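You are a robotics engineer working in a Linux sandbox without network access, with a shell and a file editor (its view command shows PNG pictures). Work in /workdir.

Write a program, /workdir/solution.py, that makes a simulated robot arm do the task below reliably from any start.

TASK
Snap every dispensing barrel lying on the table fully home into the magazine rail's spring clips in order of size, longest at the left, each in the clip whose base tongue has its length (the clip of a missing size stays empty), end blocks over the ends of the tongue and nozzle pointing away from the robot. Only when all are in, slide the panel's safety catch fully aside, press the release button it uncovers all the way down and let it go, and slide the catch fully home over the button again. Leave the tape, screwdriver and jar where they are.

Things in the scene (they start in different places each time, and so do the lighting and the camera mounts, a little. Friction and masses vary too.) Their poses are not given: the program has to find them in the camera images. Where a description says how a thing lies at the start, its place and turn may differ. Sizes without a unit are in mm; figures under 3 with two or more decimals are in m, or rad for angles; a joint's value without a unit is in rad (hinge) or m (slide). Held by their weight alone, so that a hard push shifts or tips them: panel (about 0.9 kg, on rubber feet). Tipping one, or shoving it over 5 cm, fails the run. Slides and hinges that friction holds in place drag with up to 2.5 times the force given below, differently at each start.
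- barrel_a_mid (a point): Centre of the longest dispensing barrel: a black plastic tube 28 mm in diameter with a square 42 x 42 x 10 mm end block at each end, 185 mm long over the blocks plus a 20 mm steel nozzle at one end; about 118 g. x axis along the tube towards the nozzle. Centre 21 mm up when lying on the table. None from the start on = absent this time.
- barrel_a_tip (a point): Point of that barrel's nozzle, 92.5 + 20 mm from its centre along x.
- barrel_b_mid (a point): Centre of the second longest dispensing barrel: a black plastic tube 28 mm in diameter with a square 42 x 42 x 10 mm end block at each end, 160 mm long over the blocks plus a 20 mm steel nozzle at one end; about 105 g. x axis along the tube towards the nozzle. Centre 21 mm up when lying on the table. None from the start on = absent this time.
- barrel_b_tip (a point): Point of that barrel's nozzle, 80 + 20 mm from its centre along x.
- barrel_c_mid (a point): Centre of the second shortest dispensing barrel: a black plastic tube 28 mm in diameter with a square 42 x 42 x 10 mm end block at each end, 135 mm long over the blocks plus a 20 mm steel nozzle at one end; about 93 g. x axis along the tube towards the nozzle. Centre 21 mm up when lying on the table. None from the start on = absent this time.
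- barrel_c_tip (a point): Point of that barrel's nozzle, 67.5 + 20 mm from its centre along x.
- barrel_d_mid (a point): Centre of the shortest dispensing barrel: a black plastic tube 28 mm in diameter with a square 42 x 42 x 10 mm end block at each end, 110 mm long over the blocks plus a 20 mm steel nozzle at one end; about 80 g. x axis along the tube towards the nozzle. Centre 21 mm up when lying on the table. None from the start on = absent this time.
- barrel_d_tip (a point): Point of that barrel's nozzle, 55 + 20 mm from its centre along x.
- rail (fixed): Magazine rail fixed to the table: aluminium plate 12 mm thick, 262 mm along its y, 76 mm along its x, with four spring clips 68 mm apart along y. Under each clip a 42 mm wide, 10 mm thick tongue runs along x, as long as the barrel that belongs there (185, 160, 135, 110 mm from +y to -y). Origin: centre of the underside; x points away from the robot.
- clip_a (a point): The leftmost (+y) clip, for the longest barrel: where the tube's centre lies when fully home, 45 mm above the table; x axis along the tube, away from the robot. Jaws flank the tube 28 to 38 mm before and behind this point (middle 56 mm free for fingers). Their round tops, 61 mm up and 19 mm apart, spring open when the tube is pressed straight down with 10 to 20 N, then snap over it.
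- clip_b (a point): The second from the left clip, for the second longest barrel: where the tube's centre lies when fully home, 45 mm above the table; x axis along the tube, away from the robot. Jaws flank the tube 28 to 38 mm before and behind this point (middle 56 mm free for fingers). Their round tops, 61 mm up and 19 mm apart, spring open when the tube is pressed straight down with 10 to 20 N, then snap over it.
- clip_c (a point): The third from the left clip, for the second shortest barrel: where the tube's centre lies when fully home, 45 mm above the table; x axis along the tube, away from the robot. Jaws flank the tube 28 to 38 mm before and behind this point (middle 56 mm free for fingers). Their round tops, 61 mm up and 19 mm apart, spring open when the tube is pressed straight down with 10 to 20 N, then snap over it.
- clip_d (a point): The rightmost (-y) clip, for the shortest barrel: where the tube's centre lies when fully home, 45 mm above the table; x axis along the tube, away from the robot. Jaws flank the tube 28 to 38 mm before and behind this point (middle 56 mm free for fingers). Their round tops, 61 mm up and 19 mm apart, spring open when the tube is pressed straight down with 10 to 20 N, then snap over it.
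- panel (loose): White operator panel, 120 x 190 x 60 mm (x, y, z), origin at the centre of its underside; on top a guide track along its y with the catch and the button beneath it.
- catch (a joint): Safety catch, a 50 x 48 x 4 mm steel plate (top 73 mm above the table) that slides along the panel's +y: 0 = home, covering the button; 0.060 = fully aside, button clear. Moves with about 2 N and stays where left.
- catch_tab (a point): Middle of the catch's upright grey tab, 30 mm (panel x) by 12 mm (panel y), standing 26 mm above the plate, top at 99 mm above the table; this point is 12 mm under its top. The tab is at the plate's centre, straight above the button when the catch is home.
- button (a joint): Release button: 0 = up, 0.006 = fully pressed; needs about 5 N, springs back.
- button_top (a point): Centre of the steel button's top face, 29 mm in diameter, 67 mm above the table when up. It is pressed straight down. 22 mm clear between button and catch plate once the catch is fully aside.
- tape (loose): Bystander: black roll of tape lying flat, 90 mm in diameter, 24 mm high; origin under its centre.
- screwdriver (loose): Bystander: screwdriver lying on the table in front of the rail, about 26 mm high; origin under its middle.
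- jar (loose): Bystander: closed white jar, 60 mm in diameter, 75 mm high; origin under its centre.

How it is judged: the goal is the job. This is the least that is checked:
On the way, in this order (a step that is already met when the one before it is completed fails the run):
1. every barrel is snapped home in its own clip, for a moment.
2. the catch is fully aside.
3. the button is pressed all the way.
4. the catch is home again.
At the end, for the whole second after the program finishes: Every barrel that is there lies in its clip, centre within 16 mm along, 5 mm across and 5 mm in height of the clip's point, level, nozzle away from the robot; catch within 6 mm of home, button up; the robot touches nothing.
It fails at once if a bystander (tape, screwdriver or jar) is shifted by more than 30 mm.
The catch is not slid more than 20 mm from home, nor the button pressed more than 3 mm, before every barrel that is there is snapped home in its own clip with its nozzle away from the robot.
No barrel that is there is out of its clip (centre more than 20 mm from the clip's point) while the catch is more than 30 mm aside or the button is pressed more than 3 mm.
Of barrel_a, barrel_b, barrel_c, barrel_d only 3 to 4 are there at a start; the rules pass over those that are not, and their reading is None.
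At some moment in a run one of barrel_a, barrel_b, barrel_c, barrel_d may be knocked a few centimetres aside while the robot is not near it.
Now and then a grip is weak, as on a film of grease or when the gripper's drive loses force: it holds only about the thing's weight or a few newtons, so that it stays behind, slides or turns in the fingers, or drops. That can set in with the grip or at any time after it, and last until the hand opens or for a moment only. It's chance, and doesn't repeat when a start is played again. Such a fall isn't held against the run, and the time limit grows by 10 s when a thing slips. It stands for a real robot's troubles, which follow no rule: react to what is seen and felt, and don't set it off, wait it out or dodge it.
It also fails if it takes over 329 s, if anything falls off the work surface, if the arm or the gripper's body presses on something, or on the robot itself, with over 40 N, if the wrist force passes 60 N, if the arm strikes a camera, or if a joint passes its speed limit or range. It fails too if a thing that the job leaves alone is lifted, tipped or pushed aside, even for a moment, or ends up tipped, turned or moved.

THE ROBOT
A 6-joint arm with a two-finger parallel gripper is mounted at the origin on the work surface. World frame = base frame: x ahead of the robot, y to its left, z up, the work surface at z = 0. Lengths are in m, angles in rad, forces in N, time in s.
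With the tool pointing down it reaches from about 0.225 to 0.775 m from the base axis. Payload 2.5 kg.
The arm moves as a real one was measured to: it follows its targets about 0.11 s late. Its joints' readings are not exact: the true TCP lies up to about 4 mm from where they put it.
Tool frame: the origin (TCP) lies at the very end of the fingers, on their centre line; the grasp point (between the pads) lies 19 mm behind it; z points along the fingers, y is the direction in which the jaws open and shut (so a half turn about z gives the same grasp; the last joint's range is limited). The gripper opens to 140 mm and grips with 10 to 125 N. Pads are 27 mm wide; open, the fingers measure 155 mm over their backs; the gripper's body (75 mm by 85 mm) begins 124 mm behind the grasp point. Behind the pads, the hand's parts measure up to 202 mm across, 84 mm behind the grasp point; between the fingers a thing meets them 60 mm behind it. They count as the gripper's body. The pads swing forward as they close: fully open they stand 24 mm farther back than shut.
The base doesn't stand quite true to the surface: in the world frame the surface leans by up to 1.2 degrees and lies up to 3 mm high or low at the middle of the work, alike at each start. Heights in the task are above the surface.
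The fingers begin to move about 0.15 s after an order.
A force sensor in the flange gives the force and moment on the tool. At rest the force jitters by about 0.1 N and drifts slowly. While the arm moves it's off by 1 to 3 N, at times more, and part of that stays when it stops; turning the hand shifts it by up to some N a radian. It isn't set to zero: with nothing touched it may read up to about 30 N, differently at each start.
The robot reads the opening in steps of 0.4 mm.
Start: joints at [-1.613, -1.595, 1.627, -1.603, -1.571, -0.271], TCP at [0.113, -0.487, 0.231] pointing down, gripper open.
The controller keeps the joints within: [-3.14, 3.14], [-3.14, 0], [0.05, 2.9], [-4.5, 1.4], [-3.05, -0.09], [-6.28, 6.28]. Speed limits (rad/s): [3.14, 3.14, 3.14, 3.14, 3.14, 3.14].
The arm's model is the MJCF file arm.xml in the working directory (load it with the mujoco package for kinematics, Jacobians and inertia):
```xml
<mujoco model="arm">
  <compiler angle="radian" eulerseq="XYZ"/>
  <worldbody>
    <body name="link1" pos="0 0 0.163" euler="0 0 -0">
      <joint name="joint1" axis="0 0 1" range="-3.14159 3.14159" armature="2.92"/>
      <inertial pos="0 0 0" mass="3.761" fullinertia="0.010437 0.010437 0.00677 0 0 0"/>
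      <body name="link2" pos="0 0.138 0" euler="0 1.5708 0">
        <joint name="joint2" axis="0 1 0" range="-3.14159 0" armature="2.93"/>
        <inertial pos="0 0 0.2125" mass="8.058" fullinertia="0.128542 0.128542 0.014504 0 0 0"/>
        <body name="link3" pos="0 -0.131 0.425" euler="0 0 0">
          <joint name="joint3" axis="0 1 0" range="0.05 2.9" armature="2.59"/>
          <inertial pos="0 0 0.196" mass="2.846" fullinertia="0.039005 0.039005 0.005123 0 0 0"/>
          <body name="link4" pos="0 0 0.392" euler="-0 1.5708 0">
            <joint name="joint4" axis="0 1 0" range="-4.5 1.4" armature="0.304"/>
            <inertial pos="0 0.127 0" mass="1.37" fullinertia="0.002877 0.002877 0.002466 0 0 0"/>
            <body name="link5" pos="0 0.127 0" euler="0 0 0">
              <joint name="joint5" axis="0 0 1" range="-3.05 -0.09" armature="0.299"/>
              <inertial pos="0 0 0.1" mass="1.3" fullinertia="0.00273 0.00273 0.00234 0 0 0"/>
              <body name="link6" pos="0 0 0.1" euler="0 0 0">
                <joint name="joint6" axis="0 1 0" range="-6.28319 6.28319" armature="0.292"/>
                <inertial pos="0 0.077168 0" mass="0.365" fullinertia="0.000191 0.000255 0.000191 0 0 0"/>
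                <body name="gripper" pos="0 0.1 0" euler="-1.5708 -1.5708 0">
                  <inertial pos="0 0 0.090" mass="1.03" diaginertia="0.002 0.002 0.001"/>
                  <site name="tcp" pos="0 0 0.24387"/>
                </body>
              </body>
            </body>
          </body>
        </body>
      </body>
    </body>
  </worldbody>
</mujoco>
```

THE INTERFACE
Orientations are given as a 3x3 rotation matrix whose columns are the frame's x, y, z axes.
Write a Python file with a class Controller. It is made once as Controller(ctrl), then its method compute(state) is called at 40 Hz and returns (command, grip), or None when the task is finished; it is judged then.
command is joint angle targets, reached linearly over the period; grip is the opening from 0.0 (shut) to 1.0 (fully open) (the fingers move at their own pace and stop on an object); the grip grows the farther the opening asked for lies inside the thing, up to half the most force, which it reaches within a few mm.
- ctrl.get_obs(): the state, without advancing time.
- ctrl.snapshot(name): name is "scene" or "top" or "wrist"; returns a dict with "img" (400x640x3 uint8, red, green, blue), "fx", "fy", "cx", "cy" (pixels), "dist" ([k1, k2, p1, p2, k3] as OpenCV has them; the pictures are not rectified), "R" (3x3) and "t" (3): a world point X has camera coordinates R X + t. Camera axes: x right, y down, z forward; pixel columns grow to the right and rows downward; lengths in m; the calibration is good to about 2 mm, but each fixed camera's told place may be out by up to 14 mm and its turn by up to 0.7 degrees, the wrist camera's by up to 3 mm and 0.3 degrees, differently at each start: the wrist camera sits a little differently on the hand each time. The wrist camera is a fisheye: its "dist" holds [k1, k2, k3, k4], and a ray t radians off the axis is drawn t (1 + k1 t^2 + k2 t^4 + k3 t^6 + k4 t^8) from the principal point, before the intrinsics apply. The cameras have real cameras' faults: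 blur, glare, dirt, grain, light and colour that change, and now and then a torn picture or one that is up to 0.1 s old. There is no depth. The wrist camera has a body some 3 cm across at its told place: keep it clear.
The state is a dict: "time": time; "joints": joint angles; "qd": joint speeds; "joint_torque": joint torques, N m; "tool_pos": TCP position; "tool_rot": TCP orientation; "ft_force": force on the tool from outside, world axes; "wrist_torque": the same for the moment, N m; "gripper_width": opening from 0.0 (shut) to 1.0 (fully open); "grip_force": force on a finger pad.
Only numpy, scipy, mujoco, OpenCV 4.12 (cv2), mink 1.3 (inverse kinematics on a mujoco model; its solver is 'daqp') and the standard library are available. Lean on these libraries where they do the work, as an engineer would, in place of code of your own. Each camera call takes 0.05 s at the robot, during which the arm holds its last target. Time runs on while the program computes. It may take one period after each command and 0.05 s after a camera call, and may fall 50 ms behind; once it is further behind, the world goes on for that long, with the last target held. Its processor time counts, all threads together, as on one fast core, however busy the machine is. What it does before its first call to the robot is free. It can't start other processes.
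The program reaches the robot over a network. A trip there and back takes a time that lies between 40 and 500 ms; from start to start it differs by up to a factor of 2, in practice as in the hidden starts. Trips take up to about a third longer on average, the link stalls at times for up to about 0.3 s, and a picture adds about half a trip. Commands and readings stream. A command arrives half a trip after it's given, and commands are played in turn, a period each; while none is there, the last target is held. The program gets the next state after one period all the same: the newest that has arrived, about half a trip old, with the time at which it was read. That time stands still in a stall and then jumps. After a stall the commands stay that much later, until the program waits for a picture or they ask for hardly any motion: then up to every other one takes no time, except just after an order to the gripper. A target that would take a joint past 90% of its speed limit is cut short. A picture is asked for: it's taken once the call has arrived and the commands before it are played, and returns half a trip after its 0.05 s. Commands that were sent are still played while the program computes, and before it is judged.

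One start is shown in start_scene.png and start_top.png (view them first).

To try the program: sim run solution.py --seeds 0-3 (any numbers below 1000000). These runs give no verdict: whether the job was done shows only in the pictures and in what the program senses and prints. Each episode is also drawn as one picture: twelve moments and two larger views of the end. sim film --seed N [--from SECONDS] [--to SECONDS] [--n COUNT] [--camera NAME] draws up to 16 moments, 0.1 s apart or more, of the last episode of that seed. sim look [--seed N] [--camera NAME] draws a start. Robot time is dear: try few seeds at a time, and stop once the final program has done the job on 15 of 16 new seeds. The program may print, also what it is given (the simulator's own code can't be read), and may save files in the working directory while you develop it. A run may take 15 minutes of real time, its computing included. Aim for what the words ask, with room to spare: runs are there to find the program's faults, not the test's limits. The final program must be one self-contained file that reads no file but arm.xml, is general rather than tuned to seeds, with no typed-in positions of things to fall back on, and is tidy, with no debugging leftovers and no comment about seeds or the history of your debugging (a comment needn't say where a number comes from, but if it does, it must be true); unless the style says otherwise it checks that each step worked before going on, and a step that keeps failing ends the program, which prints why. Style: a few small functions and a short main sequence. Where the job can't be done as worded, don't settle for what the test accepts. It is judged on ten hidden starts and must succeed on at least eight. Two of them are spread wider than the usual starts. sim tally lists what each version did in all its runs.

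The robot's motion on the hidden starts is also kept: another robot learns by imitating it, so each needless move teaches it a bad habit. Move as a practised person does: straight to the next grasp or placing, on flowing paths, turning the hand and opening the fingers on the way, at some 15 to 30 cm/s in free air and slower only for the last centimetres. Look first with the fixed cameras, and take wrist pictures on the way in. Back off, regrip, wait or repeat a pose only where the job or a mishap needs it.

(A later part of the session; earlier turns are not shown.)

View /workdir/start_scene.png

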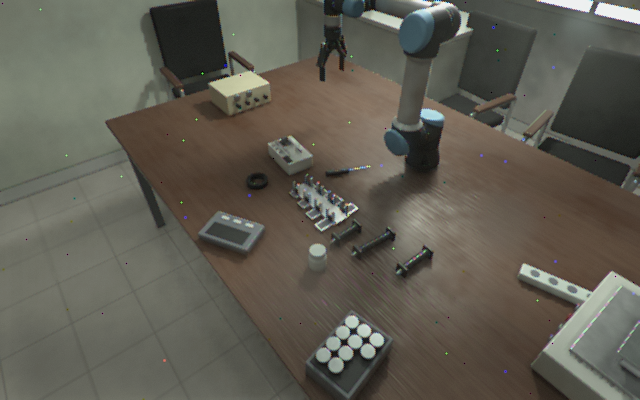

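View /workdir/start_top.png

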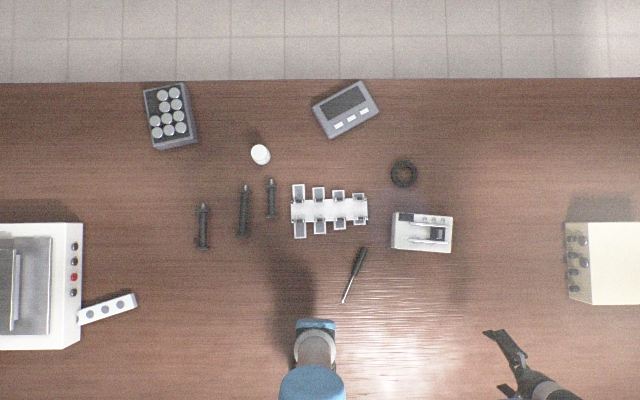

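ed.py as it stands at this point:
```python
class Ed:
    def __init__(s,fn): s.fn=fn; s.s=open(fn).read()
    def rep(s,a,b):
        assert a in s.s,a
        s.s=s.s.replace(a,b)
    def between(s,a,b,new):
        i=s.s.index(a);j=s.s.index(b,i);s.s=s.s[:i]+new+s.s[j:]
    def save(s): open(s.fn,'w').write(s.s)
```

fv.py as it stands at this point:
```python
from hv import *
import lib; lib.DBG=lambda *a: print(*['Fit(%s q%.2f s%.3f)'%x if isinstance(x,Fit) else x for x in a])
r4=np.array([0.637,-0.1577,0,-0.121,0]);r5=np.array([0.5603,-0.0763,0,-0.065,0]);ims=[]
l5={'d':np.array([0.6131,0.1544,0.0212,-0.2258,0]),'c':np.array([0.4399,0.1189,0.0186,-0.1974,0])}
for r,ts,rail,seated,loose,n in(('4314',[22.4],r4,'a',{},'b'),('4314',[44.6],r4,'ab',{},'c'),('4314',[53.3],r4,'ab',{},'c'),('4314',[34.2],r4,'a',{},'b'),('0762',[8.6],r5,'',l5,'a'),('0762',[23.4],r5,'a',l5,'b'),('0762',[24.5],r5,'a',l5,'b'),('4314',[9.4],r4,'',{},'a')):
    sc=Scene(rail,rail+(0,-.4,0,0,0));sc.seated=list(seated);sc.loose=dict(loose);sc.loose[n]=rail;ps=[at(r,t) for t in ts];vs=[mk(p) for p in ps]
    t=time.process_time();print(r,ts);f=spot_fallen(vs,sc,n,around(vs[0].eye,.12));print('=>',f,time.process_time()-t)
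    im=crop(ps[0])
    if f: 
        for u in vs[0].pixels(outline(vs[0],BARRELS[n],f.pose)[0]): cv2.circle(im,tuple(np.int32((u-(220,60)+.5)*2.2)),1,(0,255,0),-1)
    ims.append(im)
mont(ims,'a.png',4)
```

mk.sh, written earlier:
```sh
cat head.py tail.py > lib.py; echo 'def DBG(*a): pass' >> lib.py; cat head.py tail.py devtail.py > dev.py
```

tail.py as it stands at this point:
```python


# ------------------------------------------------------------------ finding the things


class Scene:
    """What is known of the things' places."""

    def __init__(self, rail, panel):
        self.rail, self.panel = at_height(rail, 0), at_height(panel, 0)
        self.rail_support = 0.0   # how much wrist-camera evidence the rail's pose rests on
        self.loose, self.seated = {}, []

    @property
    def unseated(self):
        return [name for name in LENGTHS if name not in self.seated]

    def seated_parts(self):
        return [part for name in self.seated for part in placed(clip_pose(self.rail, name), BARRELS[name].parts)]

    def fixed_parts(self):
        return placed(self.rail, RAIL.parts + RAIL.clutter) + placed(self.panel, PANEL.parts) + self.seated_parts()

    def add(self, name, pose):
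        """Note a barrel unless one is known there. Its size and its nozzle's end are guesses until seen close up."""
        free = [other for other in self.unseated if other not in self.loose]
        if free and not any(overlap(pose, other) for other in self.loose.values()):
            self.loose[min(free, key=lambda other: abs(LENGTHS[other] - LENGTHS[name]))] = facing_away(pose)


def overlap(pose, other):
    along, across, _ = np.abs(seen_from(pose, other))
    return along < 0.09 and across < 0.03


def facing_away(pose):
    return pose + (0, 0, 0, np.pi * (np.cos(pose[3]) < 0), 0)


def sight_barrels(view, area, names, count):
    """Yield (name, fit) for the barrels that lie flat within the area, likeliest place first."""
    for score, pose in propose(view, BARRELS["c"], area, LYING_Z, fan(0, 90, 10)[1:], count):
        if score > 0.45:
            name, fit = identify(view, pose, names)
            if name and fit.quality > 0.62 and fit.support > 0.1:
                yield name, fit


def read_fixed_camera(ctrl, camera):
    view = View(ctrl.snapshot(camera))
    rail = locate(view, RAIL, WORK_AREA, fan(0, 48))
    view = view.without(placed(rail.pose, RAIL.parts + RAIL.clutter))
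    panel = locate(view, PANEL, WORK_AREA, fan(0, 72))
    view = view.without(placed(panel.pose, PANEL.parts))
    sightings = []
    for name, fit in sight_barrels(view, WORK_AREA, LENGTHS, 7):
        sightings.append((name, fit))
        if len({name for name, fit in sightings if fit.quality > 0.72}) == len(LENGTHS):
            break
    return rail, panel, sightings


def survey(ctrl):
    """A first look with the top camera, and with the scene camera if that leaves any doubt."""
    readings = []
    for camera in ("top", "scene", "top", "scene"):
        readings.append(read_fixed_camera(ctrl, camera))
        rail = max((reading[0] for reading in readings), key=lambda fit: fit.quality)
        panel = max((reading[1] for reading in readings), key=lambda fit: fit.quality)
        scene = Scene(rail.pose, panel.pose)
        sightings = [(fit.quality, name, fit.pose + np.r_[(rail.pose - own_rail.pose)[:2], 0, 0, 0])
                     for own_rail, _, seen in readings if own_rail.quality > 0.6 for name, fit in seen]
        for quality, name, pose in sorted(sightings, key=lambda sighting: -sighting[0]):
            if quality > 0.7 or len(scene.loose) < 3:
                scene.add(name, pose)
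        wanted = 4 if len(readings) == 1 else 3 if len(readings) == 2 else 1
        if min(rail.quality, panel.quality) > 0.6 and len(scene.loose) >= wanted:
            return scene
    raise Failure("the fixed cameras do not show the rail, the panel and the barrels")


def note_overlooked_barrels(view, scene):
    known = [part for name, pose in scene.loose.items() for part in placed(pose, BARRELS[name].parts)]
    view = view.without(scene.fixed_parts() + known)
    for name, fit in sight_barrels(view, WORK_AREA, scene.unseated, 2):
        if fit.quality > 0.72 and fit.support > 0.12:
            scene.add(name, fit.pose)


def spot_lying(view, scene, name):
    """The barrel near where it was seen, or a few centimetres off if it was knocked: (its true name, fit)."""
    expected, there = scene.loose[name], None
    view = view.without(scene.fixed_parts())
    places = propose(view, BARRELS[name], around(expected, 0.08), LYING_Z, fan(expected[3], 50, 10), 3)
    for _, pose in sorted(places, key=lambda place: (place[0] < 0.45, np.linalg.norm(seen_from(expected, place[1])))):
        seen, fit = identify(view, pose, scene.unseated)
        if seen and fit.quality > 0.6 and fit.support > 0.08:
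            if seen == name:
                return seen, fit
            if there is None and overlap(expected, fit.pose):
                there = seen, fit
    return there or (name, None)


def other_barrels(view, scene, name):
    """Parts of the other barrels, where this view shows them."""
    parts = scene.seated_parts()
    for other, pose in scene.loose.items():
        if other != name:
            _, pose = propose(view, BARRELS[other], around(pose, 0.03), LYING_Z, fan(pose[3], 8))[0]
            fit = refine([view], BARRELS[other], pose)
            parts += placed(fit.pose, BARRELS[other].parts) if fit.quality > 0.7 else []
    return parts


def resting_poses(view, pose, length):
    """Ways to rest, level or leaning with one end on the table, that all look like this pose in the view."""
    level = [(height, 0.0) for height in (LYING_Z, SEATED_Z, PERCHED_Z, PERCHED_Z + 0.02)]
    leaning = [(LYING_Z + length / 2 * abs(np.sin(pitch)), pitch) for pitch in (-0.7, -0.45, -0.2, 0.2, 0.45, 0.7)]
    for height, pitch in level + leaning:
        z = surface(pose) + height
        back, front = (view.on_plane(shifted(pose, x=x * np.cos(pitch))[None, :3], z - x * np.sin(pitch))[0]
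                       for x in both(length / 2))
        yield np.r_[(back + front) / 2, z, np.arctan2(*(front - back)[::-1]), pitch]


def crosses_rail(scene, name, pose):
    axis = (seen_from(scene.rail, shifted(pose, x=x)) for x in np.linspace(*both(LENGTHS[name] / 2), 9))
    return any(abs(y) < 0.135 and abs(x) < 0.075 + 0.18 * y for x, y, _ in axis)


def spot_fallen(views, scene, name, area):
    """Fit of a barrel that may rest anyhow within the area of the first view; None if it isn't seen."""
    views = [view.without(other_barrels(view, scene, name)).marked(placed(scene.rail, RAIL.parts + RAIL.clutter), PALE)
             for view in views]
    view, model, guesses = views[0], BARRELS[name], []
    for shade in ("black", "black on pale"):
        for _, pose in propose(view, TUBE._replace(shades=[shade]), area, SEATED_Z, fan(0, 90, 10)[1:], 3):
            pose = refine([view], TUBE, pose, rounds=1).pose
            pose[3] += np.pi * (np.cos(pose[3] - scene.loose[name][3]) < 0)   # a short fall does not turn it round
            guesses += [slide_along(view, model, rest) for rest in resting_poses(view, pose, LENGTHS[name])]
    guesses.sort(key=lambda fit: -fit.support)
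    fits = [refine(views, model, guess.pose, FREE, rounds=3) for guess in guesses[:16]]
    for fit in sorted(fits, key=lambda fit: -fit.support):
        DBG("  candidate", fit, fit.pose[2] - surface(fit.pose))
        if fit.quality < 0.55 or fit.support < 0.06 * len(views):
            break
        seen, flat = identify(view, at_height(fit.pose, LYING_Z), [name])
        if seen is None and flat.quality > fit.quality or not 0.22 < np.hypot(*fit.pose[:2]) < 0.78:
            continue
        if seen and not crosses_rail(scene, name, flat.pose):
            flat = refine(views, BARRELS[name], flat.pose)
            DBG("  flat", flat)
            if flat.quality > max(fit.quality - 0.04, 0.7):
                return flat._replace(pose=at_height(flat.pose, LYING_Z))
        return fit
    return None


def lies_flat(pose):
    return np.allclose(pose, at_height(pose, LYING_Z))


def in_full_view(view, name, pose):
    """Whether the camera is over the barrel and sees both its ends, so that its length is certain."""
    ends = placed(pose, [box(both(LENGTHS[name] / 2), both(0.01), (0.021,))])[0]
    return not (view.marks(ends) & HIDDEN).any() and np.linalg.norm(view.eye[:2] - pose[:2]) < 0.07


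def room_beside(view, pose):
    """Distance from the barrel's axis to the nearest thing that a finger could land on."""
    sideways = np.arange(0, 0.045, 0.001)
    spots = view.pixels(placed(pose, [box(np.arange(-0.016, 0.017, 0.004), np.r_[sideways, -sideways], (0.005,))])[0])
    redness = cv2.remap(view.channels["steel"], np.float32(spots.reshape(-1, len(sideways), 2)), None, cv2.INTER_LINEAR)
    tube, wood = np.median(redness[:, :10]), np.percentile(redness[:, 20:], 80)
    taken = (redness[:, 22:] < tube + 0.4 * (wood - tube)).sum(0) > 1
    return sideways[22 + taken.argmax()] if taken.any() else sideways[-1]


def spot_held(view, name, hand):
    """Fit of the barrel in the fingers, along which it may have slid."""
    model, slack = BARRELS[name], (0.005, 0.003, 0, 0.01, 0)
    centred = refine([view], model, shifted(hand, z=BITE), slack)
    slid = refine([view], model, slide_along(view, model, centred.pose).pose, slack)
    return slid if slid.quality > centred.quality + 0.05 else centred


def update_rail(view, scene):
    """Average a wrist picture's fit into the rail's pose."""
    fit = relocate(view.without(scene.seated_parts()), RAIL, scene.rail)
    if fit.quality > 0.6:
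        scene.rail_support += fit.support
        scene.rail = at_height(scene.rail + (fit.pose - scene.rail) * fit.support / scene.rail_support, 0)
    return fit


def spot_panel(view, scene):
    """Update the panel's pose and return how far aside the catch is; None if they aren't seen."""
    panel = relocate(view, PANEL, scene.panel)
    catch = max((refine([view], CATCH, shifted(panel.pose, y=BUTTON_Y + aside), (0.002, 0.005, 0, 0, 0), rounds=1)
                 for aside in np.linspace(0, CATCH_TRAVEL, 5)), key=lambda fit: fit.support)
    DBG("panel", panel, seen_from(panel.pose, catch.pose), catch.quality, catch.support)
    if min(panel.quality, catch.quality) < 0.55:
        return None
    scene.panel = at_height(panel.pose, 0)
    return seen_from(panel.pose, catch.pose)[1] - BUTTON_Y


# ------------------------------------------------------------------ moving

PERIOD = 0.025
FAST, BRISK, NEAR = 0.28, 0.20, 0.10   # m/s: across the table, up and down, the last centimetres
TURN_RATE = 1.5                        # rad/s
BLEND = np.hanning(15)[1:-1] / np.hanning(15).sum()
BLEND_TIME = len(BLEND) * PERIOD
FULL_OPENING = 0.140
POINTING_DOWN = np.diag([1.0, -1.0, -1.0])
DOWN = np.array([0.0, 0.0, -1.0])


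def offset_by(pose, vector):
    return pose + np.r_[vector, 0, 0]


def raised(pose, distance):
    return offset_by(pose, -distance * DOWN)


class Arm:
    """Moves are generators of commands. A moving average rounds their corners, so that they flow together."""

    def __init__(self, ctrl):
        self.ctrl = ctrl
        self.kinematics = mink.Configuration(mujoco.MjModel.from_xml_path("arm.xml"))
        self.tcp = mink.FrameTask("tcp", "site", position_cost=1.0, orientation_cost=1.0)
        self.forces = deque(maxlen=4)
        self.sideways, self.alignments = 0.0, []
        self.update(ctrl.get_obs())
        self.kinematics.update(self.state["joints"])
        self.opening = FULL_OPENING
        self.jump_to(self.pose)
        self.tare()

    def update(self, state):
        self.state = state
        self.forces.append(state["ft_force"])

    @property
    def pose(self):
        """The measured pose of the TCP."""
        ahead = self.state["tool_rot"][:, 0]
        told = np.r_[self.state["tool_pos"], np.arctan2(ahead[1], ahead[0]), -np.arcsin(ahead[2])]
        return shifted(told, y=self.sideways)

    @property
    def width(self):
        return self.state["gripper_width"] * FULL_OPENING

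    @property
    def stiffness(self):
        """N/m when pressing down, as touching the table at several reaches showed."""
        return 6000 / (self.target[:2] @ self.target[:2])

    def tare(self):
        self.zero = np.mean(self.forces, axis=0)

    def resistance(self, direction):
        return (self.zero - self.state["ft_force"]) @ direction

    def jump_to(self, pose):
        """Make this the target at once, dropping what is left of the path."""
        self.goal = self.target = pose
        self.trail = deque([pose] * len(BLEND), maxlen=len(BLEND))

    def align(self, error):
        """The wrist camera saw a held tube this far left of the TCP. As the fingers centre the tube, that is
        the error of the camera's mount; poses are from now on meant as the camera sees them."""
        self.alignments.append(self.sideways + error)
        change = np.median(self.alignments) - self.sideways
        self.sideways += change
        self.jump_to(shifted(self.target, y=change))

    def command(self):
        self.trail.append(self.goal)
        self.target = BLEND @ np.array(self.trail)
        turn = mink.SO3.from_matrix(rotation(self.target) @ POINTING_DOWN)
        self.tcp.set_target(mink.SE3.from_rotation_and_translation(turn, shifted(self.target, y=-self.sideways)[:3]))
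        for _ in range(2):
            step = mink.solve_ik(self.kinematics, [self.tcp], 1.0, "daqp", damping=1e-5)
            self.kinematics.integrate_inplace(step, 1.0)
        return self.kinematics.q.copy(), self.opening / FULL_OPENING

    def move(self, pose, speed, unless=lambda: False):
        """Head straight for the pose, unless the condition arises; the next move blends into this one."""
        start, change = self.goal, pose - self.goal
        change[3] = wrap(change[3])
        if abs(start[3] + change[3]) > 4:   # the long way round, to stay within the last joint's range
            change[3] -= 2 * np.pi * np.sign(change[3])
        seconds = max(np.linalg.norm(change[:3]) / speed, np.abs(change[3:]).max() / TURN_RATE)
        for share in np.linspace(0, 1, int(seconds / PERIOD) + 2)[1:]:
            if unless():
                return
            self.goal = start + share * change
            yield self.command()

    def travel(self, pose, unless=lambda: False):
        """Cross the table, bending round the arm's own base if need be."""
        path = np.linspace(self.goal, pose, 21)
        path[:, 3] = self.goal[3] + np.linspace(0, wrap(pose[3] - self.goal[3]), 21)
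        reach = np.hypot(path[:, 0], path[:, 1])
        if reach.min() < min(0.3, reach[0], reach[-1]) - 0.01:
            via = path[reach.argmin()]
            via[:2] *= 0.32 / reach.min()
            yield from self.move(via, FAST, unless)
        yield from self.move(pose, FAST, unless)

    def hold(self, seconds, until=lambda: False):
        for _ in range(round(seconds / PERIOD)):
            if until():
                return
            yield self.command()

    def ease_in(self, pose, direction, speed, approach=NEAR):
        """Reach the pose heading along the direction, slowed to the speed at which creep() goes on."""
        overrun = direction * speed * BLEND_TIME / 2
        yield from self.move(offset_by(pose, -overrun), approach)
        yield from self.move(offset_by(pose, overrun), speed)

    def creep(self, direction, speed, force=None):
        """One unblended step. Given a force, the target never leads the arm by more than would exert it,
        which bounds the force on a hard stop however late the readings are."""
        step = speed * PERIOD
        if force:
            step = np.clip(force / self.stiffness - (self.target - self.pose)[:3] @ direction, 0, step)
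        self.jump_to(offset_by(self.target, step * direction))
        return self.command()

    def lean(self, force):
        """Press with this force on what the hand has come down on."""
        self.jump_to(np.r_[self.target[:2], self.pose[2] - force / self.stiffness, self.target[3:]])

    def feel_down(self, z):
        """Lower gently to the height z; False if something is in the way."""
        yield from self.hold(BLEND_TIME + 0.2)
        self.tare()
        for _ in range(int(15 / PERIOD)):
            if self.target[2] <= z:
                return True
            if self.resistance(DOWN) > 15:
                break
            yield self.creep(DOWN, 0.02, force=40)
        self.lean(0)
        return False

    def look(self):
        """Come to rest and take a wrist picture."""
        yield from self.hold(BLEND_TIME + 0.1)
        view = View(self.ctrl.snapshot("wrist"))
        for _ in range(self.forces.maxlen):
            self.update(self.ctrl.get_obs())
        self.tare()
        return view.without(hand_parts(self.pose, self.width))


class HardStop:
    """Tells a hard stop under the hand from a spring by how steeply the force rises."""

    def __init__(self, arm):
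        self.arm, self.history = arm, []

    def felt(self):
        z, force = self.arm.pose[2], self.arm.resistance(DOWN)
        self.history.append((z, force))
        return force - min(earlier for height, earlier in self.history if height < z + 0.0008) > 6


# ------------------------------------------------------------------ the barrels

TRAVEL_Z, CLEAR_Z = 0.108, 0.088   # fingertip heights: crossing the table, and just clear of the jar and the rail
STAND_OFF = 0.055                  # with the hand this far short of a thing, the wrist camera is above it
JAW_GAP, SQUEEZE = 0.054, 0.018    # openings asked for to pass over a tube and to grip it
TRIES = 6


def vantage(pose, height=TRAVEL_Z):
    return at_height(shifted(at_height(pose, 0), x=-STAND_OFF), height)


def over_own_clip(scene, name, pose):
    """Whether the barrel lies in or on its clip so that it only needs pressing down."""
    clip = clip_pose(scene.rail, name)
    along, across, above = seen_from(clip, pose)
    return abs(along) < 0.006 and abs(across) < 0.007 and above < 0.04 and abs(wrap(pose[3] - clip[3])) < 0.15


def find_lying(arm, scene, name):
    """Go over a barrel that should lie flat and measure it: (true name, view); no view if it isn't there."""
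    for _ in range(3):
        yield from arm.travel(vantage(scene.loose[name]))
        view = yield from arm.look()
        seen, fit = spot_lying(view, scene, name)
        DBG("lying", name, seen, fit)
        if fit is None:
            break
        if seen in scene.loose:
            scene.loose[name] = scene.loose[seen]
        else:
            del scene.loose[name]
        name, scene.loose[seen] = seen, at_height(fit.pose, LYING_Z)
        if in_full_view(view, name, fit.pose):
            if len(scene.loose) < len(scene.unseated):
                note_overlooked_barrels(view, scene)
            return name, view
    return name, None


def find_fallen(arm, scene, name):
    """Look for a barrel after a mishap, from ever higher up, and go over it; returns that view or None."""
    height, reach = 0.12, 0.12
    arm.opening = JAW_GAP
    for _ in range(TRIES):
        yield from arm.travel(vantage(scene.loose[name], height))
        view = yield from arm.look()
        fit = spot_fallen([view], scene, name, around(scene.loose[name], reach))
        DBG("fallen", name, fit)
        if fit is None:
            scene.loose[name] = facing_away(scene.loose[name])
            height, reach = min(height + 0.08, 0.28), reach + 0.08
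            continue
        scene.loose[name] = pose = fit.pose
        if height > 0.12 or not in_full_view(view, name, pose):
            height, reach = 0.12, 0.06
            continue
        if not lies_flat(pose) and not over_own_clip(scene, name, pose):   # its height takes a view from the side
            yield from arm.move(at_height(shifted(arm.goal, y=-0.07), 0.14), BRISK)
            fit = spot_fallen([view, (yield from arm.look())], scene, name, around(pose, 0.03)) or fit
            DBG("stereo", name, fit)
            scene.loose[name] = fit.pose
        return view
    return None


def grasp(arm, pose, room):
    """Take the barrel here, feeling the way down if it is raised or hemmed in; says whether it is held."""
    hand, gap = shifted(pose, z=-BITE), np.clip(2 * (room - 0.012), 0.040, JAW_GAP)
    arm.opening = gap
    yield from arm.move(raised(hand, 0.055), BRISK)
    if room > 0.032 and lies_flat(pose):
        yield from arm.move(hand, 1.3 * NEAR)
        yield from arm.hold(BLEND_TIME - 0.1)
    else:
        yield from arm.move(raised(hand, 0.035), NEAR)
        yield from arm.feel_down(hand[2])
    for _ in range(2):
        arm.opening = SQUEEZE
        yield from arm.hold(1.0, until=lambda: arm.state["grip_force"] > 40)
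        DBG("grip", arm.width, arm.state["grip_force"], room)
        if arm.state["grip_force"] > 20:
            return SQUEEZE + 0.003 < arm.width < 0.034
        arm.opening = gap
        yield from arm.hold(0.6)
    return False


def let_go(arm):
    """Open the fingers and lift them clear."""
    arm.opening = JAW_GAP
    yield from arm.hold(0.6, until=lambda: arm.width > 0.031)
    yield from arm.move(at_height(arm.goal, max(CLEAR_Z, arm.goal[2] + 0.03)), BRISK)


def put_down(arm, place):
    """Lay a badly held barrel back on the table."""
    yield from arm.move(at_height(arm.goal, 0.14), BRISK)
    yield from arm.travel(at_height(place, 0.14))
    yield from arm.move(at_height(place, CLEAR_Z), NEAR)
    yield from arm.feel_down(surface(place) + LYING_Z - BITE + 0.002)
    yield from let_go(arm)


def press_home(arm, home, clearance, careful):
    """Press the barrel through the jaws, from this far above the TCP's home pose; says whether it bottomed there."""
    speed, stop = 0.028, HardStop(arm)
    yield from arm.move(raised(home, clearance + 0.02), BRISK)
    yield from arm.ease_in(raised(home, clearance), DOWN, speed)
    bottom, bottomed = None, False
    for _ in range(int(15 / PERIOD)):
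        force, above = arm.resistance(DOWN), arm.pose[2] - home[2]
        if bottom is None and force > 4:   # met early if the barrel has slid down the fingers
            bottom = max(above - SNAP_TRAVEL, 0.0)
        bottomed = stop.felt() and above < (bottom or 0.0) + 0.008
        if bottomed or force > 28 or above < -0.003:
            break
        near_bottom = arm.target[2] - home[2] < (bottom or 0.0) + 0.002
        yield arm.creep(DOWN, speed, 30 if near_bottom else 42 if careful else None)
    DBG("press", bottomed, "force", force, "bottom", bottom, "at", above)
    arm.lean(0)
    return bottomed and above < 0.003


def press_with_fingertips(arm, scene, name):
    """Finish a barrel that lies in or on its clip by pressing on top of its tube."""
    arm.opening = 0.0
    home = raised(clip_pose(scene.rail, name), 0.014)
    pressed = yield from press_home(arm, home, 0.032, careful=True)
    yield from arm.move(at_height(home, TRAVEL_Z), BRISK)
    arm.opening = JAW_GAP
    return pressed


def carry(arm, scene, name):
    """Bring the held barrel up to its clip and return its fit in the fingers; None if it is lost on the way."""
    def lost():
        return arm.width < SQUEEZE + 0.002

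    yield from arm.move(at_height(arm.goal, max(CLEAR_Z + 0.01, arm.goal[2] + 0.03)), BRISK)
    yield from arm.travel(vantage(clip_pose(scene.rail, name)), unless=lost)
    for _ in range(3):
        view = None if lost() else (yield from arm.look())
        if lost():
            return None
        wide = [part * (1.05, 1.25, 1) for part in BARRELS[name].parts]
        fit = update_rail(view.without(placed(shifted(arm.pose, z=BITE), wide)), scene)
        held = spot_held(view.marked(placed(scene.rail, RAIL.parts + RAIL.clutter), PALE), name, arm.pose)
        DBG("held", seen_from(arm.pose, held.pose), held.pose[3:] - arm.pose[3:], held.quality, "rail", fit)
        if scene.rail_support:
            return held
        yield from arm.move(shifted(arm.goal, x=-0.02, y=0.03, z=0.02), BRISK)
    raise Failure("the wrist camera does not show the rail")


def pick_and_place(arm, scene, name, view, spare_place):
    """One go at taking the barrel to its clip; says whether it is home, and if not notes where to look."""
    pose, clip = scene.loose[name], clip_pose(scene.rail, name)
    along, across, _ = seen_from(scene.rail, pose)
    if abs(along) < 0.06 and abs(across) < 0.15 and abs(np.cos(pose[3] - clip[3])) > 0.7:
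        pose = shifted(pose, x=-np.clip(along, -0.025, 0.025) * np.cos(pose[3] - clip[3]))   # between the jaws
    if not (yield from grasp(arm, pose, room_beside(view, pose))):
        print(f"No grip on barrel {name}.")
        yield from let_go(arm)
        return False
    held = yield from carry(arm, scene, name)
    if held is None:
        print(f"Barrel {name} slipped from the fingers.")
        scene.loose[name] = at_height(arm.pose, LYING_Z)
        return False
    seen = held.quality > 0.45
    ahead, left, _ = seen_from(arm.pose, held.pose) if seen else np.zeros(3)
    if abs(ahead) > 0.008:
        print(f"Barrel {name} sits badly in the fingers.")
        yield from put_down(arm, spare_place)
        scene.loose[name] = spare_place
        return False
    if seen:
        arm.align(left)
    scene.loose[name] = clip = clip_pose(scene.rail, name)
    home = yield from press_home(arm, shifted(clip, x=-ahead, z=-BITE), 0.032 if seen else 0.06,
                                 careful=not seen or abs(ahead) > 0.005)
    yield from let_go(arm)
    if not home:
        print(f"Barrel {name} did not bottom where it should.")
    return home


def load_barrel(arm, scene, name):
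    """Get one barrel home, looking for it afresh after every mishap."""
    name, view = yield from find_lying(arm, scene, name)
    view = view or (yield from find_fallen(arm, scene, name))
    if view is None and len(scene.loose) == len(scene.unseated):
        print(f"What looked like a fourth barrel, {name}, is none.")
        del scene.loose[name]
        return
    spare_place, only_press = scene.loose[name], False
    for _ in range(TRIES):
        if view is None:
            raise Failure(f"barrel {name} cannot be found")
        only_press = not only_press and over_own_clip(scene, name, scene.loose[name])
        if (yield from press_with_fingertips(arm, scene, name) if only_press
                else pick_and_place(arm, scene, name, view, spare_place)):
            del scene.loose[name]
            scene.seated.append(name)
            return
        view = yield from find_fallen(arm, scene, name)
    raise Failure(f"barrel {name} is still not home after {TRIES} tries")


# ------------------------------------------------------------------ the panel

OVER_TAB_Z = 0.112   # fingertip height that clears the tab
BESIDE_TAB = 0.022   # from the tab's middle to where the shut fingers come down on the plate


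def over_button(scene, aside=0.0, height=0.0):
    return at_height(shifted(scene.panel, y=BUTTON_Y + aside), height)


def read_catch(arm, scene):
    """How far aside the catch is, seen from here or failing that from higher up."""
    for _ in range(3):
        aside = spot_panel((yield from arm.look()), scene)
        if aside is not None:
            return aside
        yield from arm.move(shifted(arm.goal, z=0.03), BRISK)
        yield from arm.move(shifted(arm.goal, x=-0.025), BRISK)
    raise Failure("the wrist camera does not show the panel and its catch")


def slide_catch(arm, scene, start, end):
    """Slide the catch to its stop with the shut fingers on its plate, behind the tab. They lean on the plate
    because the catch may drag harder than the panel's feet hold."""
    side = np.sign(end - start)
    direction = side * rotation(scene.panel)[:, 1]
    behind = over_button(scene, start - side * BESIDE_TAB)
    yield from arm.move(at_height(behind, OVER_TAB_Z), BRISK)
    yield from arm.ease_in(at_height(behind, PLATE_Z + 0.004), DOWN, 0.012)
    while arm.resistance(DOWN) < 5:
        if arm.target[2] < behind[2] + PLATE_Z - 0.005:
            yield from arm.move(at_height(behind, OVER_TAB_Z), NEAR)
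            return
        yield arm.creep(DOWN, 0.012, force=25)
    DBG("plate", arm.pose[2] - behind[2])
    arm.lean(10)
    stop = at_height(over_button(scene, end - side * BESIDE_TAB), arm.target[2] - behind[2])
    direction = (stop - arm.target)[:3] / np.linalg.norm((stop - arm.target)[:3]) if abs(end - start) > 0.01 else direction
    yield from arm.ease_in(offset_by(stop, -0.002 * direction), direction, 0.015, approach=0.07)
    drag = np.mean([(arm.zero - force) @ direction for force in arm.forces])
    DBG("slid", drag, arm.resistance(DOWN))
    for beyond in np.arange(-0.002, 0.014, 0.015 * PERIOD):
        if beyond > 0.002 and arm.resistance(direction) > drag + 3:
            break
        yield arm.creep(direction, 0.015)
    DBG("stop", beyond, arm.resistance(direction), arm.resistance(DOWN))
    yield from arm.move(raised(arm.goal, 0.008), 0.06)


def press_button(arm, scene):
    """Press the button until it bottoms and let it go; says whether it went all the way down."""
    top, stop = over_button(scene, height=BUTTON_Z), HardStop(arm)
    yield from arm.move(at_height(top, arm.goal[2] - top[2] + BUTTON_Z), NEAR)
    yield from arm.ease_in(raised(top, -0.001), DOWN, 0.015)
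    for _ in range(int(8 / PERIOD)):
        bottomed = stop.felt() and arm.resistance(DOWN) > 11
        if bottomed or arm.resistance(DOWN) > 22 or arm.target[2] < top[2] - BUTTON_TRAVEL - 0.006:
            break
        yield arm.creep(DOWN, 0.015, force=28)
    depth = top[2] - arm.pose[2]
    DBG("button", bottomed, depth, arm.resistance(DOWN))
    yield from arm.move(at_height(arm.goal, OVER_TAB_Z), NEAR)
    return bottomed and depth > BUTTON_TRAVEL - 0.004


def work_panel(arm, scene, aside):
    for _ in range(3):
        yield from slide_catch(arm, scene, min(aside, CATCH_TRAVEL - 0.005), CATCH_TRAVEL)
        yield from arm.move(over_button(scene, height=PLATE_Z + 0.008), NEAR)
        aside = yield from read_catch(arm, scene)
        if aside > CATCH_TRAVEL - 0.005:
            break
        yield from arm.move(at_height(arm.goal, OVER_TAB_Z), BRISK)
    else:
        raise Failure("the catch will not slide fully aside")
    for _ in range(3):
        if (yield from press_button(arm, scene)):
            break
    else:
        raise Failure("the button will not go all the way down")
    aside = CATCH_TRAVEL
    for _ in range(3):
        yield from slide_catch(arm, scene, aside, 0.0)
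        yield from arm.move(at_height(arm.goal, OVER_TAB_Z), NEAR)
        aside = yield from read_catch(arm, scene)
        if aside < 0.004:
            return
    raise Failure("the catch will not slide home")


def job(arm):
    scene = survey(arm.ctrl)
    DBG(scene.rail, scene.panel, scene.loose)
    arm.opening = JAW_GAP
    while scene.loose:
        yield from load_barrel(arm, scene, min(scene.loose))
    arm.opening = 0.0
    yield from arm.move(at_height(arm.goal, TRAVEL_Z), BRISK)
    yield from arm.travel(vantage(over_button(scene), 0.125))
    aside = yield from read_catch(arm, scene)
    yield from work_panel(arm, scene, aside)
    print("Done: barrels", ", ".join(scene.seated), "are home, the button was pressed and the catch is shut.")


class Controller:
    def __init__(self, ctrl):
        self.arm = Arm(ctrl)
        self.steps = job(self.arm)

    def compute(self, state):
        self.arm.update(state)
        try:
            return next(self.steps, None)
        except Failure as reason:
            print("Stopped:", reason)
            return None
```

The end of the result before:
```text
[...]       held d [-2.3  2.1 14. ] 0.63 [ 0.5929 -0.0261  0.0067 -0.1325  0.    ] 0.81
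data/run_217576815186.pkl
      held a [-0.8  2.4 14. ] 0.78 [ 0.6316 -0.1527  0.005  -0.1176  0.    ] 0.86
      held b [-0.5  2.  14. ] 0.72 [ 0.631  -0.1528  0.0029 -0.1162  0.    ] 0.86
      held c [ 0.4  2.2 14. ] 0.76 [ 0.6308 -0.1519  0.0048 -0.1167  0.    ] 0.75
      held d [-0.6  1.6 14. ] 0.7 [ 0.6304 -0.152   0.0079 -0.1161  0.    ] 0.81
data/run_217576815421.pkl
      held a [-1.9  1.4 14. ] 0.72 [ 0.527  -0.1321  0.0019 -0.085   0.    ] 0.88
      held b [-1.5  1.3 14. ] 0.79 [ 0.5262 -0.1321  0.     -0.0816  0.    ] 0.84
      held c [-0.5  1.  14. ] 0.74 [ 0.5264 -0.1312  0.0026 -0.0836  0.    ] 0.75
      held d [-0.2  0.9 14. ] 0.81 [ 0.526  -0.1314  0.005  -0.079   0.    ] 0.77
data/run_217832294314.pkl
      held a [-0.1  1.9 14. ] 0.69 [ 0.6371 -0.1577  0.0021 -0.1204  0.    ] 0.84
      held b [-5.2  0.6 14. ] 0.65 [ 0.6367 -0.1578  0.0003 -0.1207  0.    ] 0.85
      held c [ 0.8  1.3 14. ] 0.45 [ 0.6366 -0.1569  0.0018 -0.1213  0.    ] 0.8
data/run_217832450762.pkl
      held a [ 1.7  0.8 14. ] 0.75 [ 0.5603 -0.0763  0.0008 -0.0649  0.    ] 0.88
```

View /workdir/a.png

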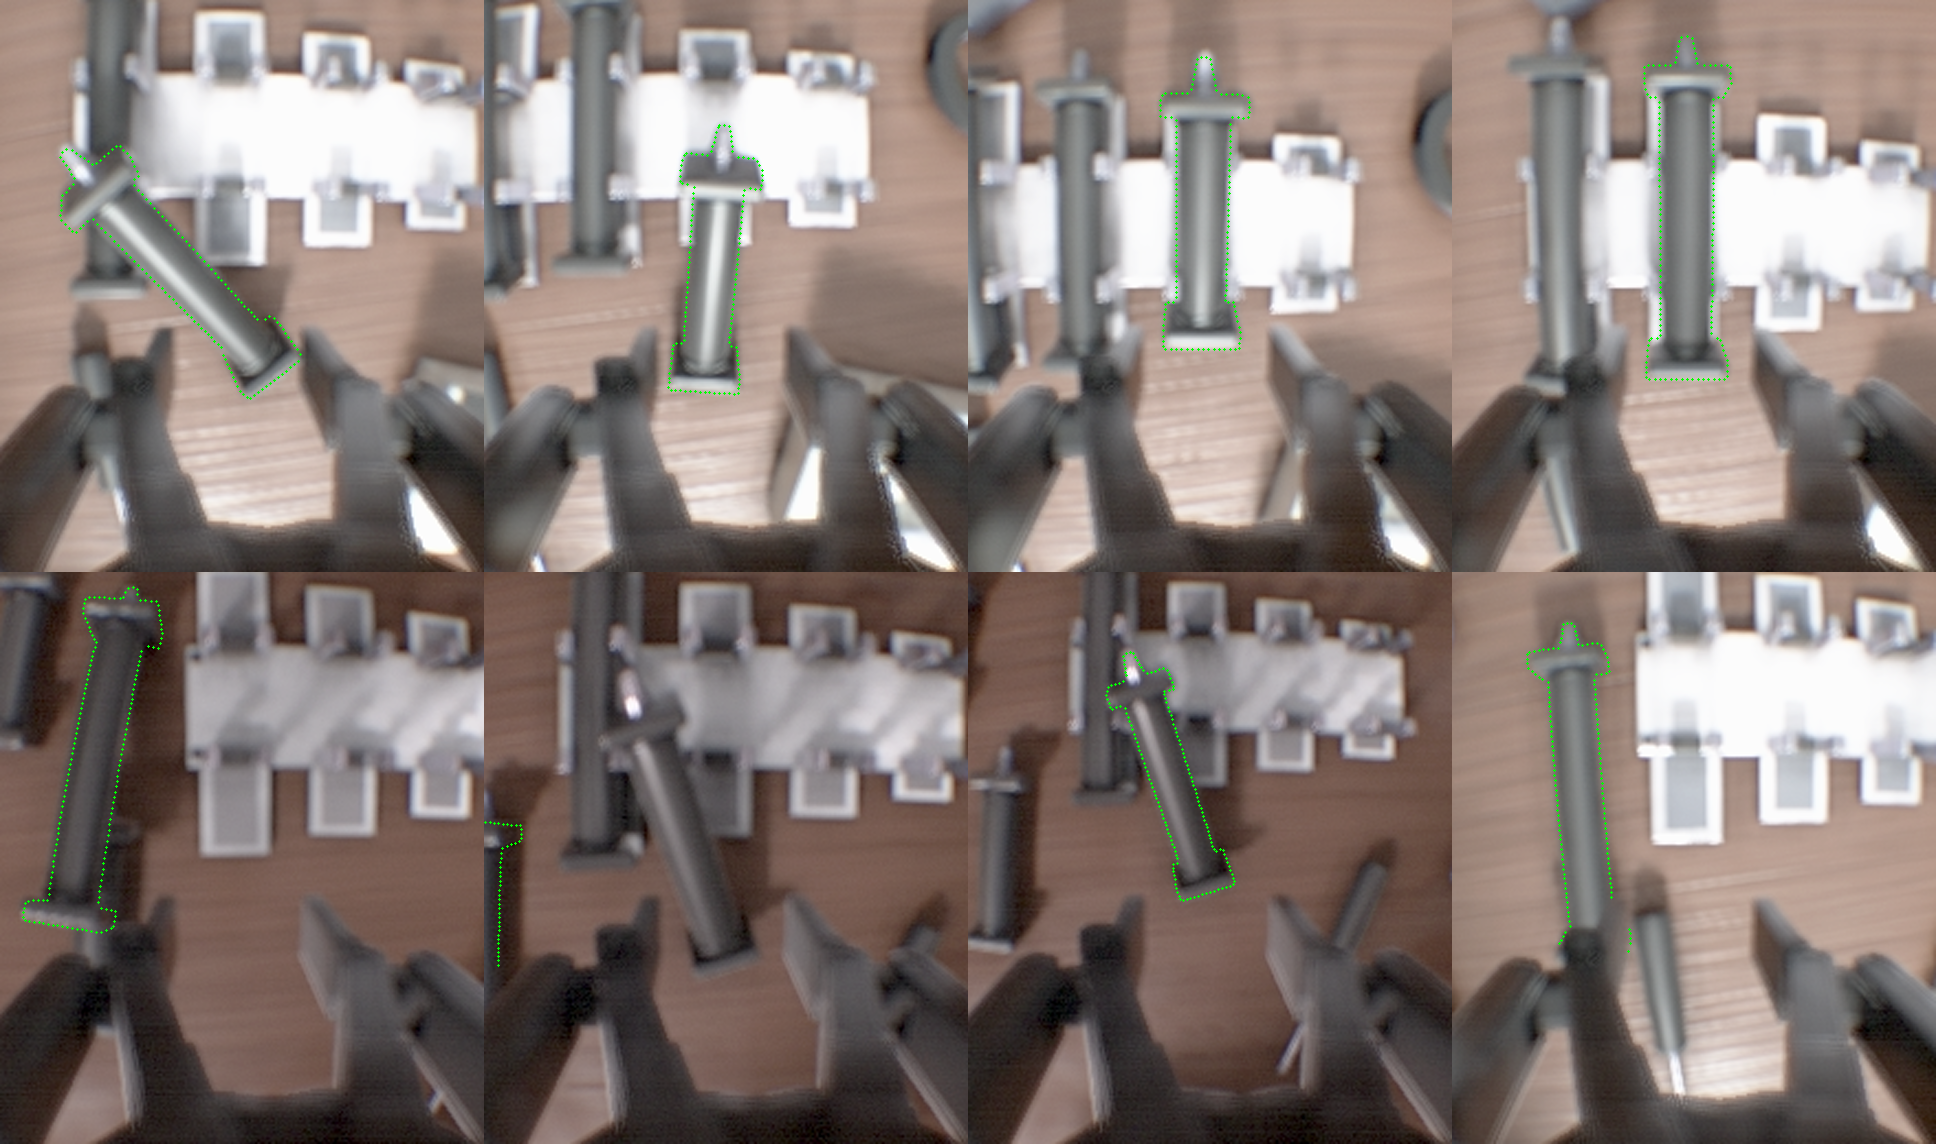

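```bash
cd /workdir; python - <<'E'
from ed import Ed
e=Ed('tail.py')
e.between("    for fit in sorted(fits, key=lambda fit: -fit.support):","def lies_flat",'''    ruled_out = []
    for fit in sorted(fits, key=lambda fit: -fit.support):
        if fit.quality < 0.55 or fit.support < 0.06 * len(views) or not 0.22 < np.hypot(*fit.pose[:2]) < 0.78:
            continue
        if any(overlap(pose, fit.pose) for pose in ruled_out):
            continue
        DBG("  candidate", fit, fit.pose[2] - surface(fit.pose))
        if crosses_rail(scene, name, fit.pose):
            return fit
        seen, flat = identify(view, at_height(fit.pose, LYING_Z), scene.loose)
        DBG("  flat", seen, flat)
        if flat.quality < max(fit.quality - 0.04, 0.7):
            return fit
        if seen == name:
            return flat._replace(pose=at_height(flat.pose, LYING_Z))
        ruled_out.append(flat.pose)
    return None


''')
e.rep("around(pose, 0.03), LYING_Z, fan(pose[3], 8))[0]","around(pose, 0.04), LYING_Z, fan(pose[3], 16))[0]")
e.rep("return abs(along) < 0.006 and abs(across) < 0.007 and above < 0.04 and abs(wrap(pose[3] - clip[3])) < 0.15",
"""play = min(0.010, LENGTHS[name] / 2 - 0.049)   # before an end block would come down on a jaw
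    return abs(along) < play and abs(across) < 0.007 and above < 0.04 and abs(wrap(pose[3] - clip[3])) < 0.15""")
e.between("    seen = held.quality","    yield from let_go(arm)\n    if not home",'''    seen = held.quality > 0.55
    ahead, left, _ = seen_from(arm.pose, held.pose) if seen else np.zeros(3)
    if abs(ahead) > 0.008 or not lies_flat(pose) and np.cos(pose[3] - clip[3]) < 0.5:
        print(f"Barrel {name} may sit badly in the fingers.")
        yield from put_down(arm, spare_place)
        scene.loose[name] = spare_place
        return False
    sure = seen and lies_flat(pose) and abs(ahead) < 0.005
    if sure:
        arm.align(left)
    scene.loose[name] = clip = clip_pose(scene.rail, name)
    home = yield from press_home(arm, shifted(clip, x=-ahead, z=-BITE), 0.032 if sure else 0.05, careful=not sure)
''')
e.rep("yield from arm.move(at_height(place, CLEAR_Z), NEAR)","yield from arm.move(at_height(place, 0.06), NEAR)")
e.save()
E
sh mk.sh; OMP_NUM_THREADS=1 python fv.py | grep '=>' | cut -c1-110; (cat dev.py; sed 's/DROPSPEC/{"a":.15,"b":.09,"c":.05,"d":.02}/' droptail.py) > drop.py; sim run drop.py --seeds 5,6
```

```text
=> Fit(pose=array([ 0.5576, -0.0888,  0.0374,  0.5773, -0.3948]), quality=np.float64(0.8236923899069297), supp
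=> Fit(pose=array([ 0.5475, -0.1787,  0.0253, -0.1932, -0.2296]), quality=np.float64(0.8253461652300067), supp
=> Fit(pose=array([ 0.6345, -0.192 ,  0.0479, -0.1254, -0.2338]), quality=np.float64(0.778975082057208), suppo
=> Fit(pose=array([ 0.6421, -0.1245,  0.0545, -0.1204, -0.0386]), quality=np.float64(0.780006856845143), suppo
=> Fit(pose=array([ 0.5382,  0.106 ,  0.0412, -0.2156,  0.228 ]), quality=np.float64(0.734841046366563), suppo
=> Fit(pose=array([0.4215, 0.1247, 0.0183, 2.9624, 0.    ]), quality=np.float64(0.8865545782057905), support=n
=> Fit(pose=array([ 0.4819, -0.019 ,  0.0321,  0.246 , -0.3113]), quality=np.float64(0.7022656789987334), supp
=> Fit(pose=array([ 0.5878,  0.015 ,  0.0201, -0.0661,  0.    ]), quality=np.float64(0.8465321567288449), supp
seed 5: ran (98.24 s, 2.87 s of it while the program computed)
  peaks (forces smoothed over 0.04 s; joint_speed as a share of its limit): {'wrist_N': 21.29, 'joint_speed': 0.75}
  printed:
    data/run_218183242487.pkl
    0.0 [ 0.5578 -0.0757 -0.0019 -0.073   0.    ] [ 0.3977 -0.3625 -0.0059 -0.5083  0.    ] {'a': array([0.5082, 0.3736, 0.0208, 0.2182, 0.    ]), 'd': array([ 0.6131,  0.1544,  0.0212, -0.2258,  0.    ]), 'c': array([ 0.4399,  0.1189,  0.0186, -0.1974,  0.    ]), 'b': array([ 0.4954,  0.2473,  0.02  , -0.0961,  0.    ])}
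    4.1 lying a a Fit([0.505  0.3741 0.021  0.2237 0.    ] q0.86 s0.243)
    5.5 grip 0.0245 57.8374 0.0440
    6.8 INJECT drop a
    Barrel a slipped from the fingers.
    8.5   candidate Fit([ 0.5362  0.1038  0.0437 -0.1714  0.2708] q0.74 s0.176) 0.0448
    8.5   flat a Fit([ 0.5334  0.1102  0.0199 -0.2402  0.    ] q0.69 s0.156)
    8.5 fallen a Fit([ 0.5362  0.1038  0.0437 -0.1714  0.2708] q0.74 s0.176)
    9.7   candidate Fit([ 0.536   0.1039  0.0449 -0.1673  0.2706] q0.72 s0.336) 0.0460
    9.7   flat a Fit([ 0.5334  0.1102  0.0199 -0.2403  0.    ] q0.69 s0.156)
    9.7 stereo a Fit([ 0.536   0.1039  0.0449 -0.1673  0.2706] q0.72 s0.336)
    15.1 grip 0.0245 58.4718 0.0430
    16.2 held [0.0012 0.0011 0.014 ] [-0.0079  0.    ] 0.7491 rail Fit([ 0.5603 -0.0762  0.0008 -0.0652  0.    ] q0.88 s0.373)
    21.1 press True force 7.4519 bottom 0.0003 at 0.0002
    23.1 lying b b Fit([ 0.4886  0.2498  0.02   -0.0791  0.    ] q0.84 s0.213)
    24.5 grip 0.0245 58.2917 0.0440
    25.8 INJECT drop b
    Barrel b slipped from the fingers.
    27.3   candidate Fit([ 0.4937 -0.016   0.0254  0.4636 -0.0787] q0.70 s0.108) 0.0278
    27.3 fallen b Fit([ 0.4937 -0.016   0.0254  0.4636 -0.0787] q0.70 s0.108)
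    28.5   candidate Fit([ 0.4898 -0.019   0.0477  0.455  -0.4797] q0.64 s0.169) 0.0502
    28.5 stereo b Fit([ 0.4898 -0.019   0.0477  0.455  -0.4797] q0.64 s0.169)
    34.4 grip 0.0245 63.3619 0.0220
    35.6 held [0.0039 0.0008 0.014 ] [-0.0018  0.    ] 0.7495 rail Fit([ 0.5602 -0.0758 -0.0007 -0.0662  0.    ] q0.87 s0.340)
    40.4 press True force 5.7272 bottom 0.0019 at 0.0025
    42.4 lying c c Fit([ 0.437   0.1208  0.0185 -0.1705  0.    ] q0.86 s0.194)
    43.8 grip 0.0245 58.9301 0.0440
    45.0 INJECT drop c
    Barrel c slipped from the fingers.
    46.4   candidate Fit([ 0.4722 -0.1031  0.0232 -0.1128 -0.2127] q0.86 s0.174) 0.0264
    46.4 fallen c Fit([ 0.4722 -0.1031  0.0232 -0.1128 -0.2127] q0.86 s0.174)
    47.5   candidate Fit([ 0.471  -0.1023  0.0455 -0.0833 -0.4762] q0.79 s0.253) 0.0488
    47.5 stereo c Fit([ 0.471  -0.1023  0.0455 -0.0833 -0.4762] q0.79 s0.253)
    53.0 grip 0.0245 56.5356 0.0440
    54.0 held [0.0012 0.0007 0.014 ] [-0.0005  0.    ] 0.7208 rail Fit([ 0.56   -0.0749  0.0014 -0.0635  0.    ] q0.81 s0.264)
    59.3 press True force 4.0896 bottom 0.0020 at 0.0027
    61.3 lying d d Fit([ 0.6094  0.1562  0.0212 -0.2248  0.    ] q0.83 s0.159)
    62.7 grip 0.0245 57.9040 0.0440
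    64.5 INJECT drop d
    64.9 held [-0.0409  0.0046  0.014 ] [-0.0043  0.    ] 0.5002 rail Fit([ 0.5597 -0.0755  0.0039 -0.0623  0.    ] q0.82 s0.166)
    69.9 press False force 0.1729 bottom None at -0.0032
    Barrel d did not bottom where it should.
    71.3   candidate Fit([ 0.475  -0.1727  0.0297 -0.0962 -0.5427] q0.82 s0.132) 0.0333
    71.3 fallen d Fit([ 0.475  -0.1727  0.0297 -0.0962 -0.5427] q0.82 s0.132)
    72.3   candidate Fit([ 0.4786 -0.1731  0.0297 -0.1031 -0.5055] q0.85 s0.145) 0.0333
    72.3 fallen d Fit([ 0.4786 -0.1731  0.0297 -0.1031 -0.5055] q0.85 s0.145)
    73.4   candidate Fit([ 0.4779 -0.1722  0.044  -0.0911 -0.5988] q0.79 s0.255) 0.0476
    73.4 stereo d Fit([ 0.4779 -0.1722  0.044  -0.0911 -0.5988] q0.79 s0.255)
    78.5 grip 0.0245 57.5251 0.0420
    79.5 held [0.0015 0.0006 0.014 ] [0.0013 0.    ] 0.7693 rail Fit([ 0.5597 -0.0753  0.0043 -0.0619  0.    ] q0.84 s0.174)
    84.2 press True force 4.1030 bottom 0.0007 at 0.0013
    86.5 panel Fit([ 0.4016 -0.3657 -0.003  -0.4905  0.    ] q0.90 s0.357) [-0.0008 -0.0424  0.    ] 0.8200 0.0983
    88.2 plate 0.0730
    89.3 slid 1.4178 7.4529
    89.6 stop 0.0021 5.4013 6.1896
    90.7 panel Fit([ 0.4029 -0.3665 -0.0037 -0.4914  0.    ] q0.92 s0.244) [-0.0027  0.0143  0.    ] 0.8167 0.0688
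    92.1 button True 0.0061 13.0002
    94.5 plate 0.0731
    95.6 slid 1.4137 6.7910
    95.9 stop 0.0025 6.2352 8.7191
    96.9 panel Fit([ 0.4027 -0.3675 -0.0035 -0.4935  0.    ] q0.91 s0.238) [-0.0025 -0.0439  0.    ] 0.8621 0.0624
    Done: barrels a, b, c, d are home, the button was pressed and the catch is shut.
seed 6: stopped at 37.96 s: the force at the wrist passed 60 N (37.96 s, 2.14 s of it while the program computed)
  peaks (forces smoothed over 0.04 s; joint_speed as a share of its limit): {'wrist_N': 62.35, 'joint_speed': 0.46}
  printed:
    data/run_218183628386.pkl
    0.0 [ 0.5947 -0.0731 -0.0013 -0.0324  0.    ] [ 0.4858 -0.3727 -0.0047 -0.222   0.    ] {'c': array([0.3888, 0.4729, 0.02  , 0.5016, 0.    ]), 'a': array([0.4047, 0.4003, 0.0189, 0.4596, 0.    ]), 'd': array([ 0.5805,  0.1729,  0.0211, -0.1766,  0.    ])}
    4.6 lying a a Fit([0.4083 0.4046 0.0198 0.4548 0.    ] q0.73 s0.174)
    8.8 grip 0.0245 62.4821 0.0220
    10.3 INJECT drop a
    Barrel a slipped from the fingers.
    12.0   candidate Fit([0.5154 0.0742 0.0257 0.1706 0.0436] q0.70 s0.127) 0.0273
    12.0   flat a Fit([0.5154 0.075  0.0194 0.1633 0.    ] q0.66 s0.111)
    12.0 fallen a Fit([0.5154 0.0742 0.0257 0.1706 0.0436] q0.70 s0.127)
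    12.9   candidate Fit([ 0.5116  0.0739  0.0359  0.1794 -0.3174] q0.67 s0.138) 0.0376
    12.9   flat a Fit([0.5151 0.0742 0.0194 0.1613 0.    ] q0.59 s0.103)
    12.9 fallen a Fit([ 0.5116  0.0739  0.0359  0.1794 -0.3174] q0.67 s0.138)
    14.1   candidate Fit([ 0.5144  0.0744  0.0234  0.1625 -0.0682] q0.66 s0.255) 0.0250
    14.1   flat a Fit([0.5151 0.0742 0.0194 0.1613 0.    ] q0.60 s0.103)
    14.1 stereo a Fit([ 0.5144  0.0744  0.0234  0.1625 -0.0682] q0.66 s0.255)
    20.1 grip 0.0245 63.1099 0.0220
    21.3 held [-0.      0.0014  0.014 ] [0.0028 0.    ] 0.6122 rail Fit([ 0.5952 -0.0668  0.0057 -0.0375  0.    ] q0.85 s0.342)
    25.9 press True force 8.4240 bottom 0.0006 at 0.0007
    28.7 lying c c Fit([0.3935 0.4772 0.02   0.5098 0.    ] q0.70 s0.124)
    30.2 grip 0.0245 57.9437 0.0440
    32.8 INJECT drop c
    Barrel c slipped from the fingers.
    34.1   candidate Fit([ 0.6376 -0.0909  0.0203  1.328   0.2632] q0.60 s0.082) 0.0211
    34.1 fallen c Fit([ 0.6376 -0.0909  0.0203  1.328   0.2632] q0.60 s0.082)
    35.8   candidate Fit([ 0.6414 -0.1262 -0.0029  1.5136  0.0882] q0.57 s0.063) -0.0019
    35.8 fallen c Fit([ 0.6414 -0.1262 -0.0029  1.5136  0.0882] q0.57 s0.063)
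    36.9 stereo c Fit([ 0.6414 -0.1262 -0.0029  1.5136  0.0882] q0.57 s0.063)
seed 5 drawn, picture: /workdir/pics/film_26_5.png
seed 6 drawn, picture: /workdir/pics/film_26_6.png
2 run
```

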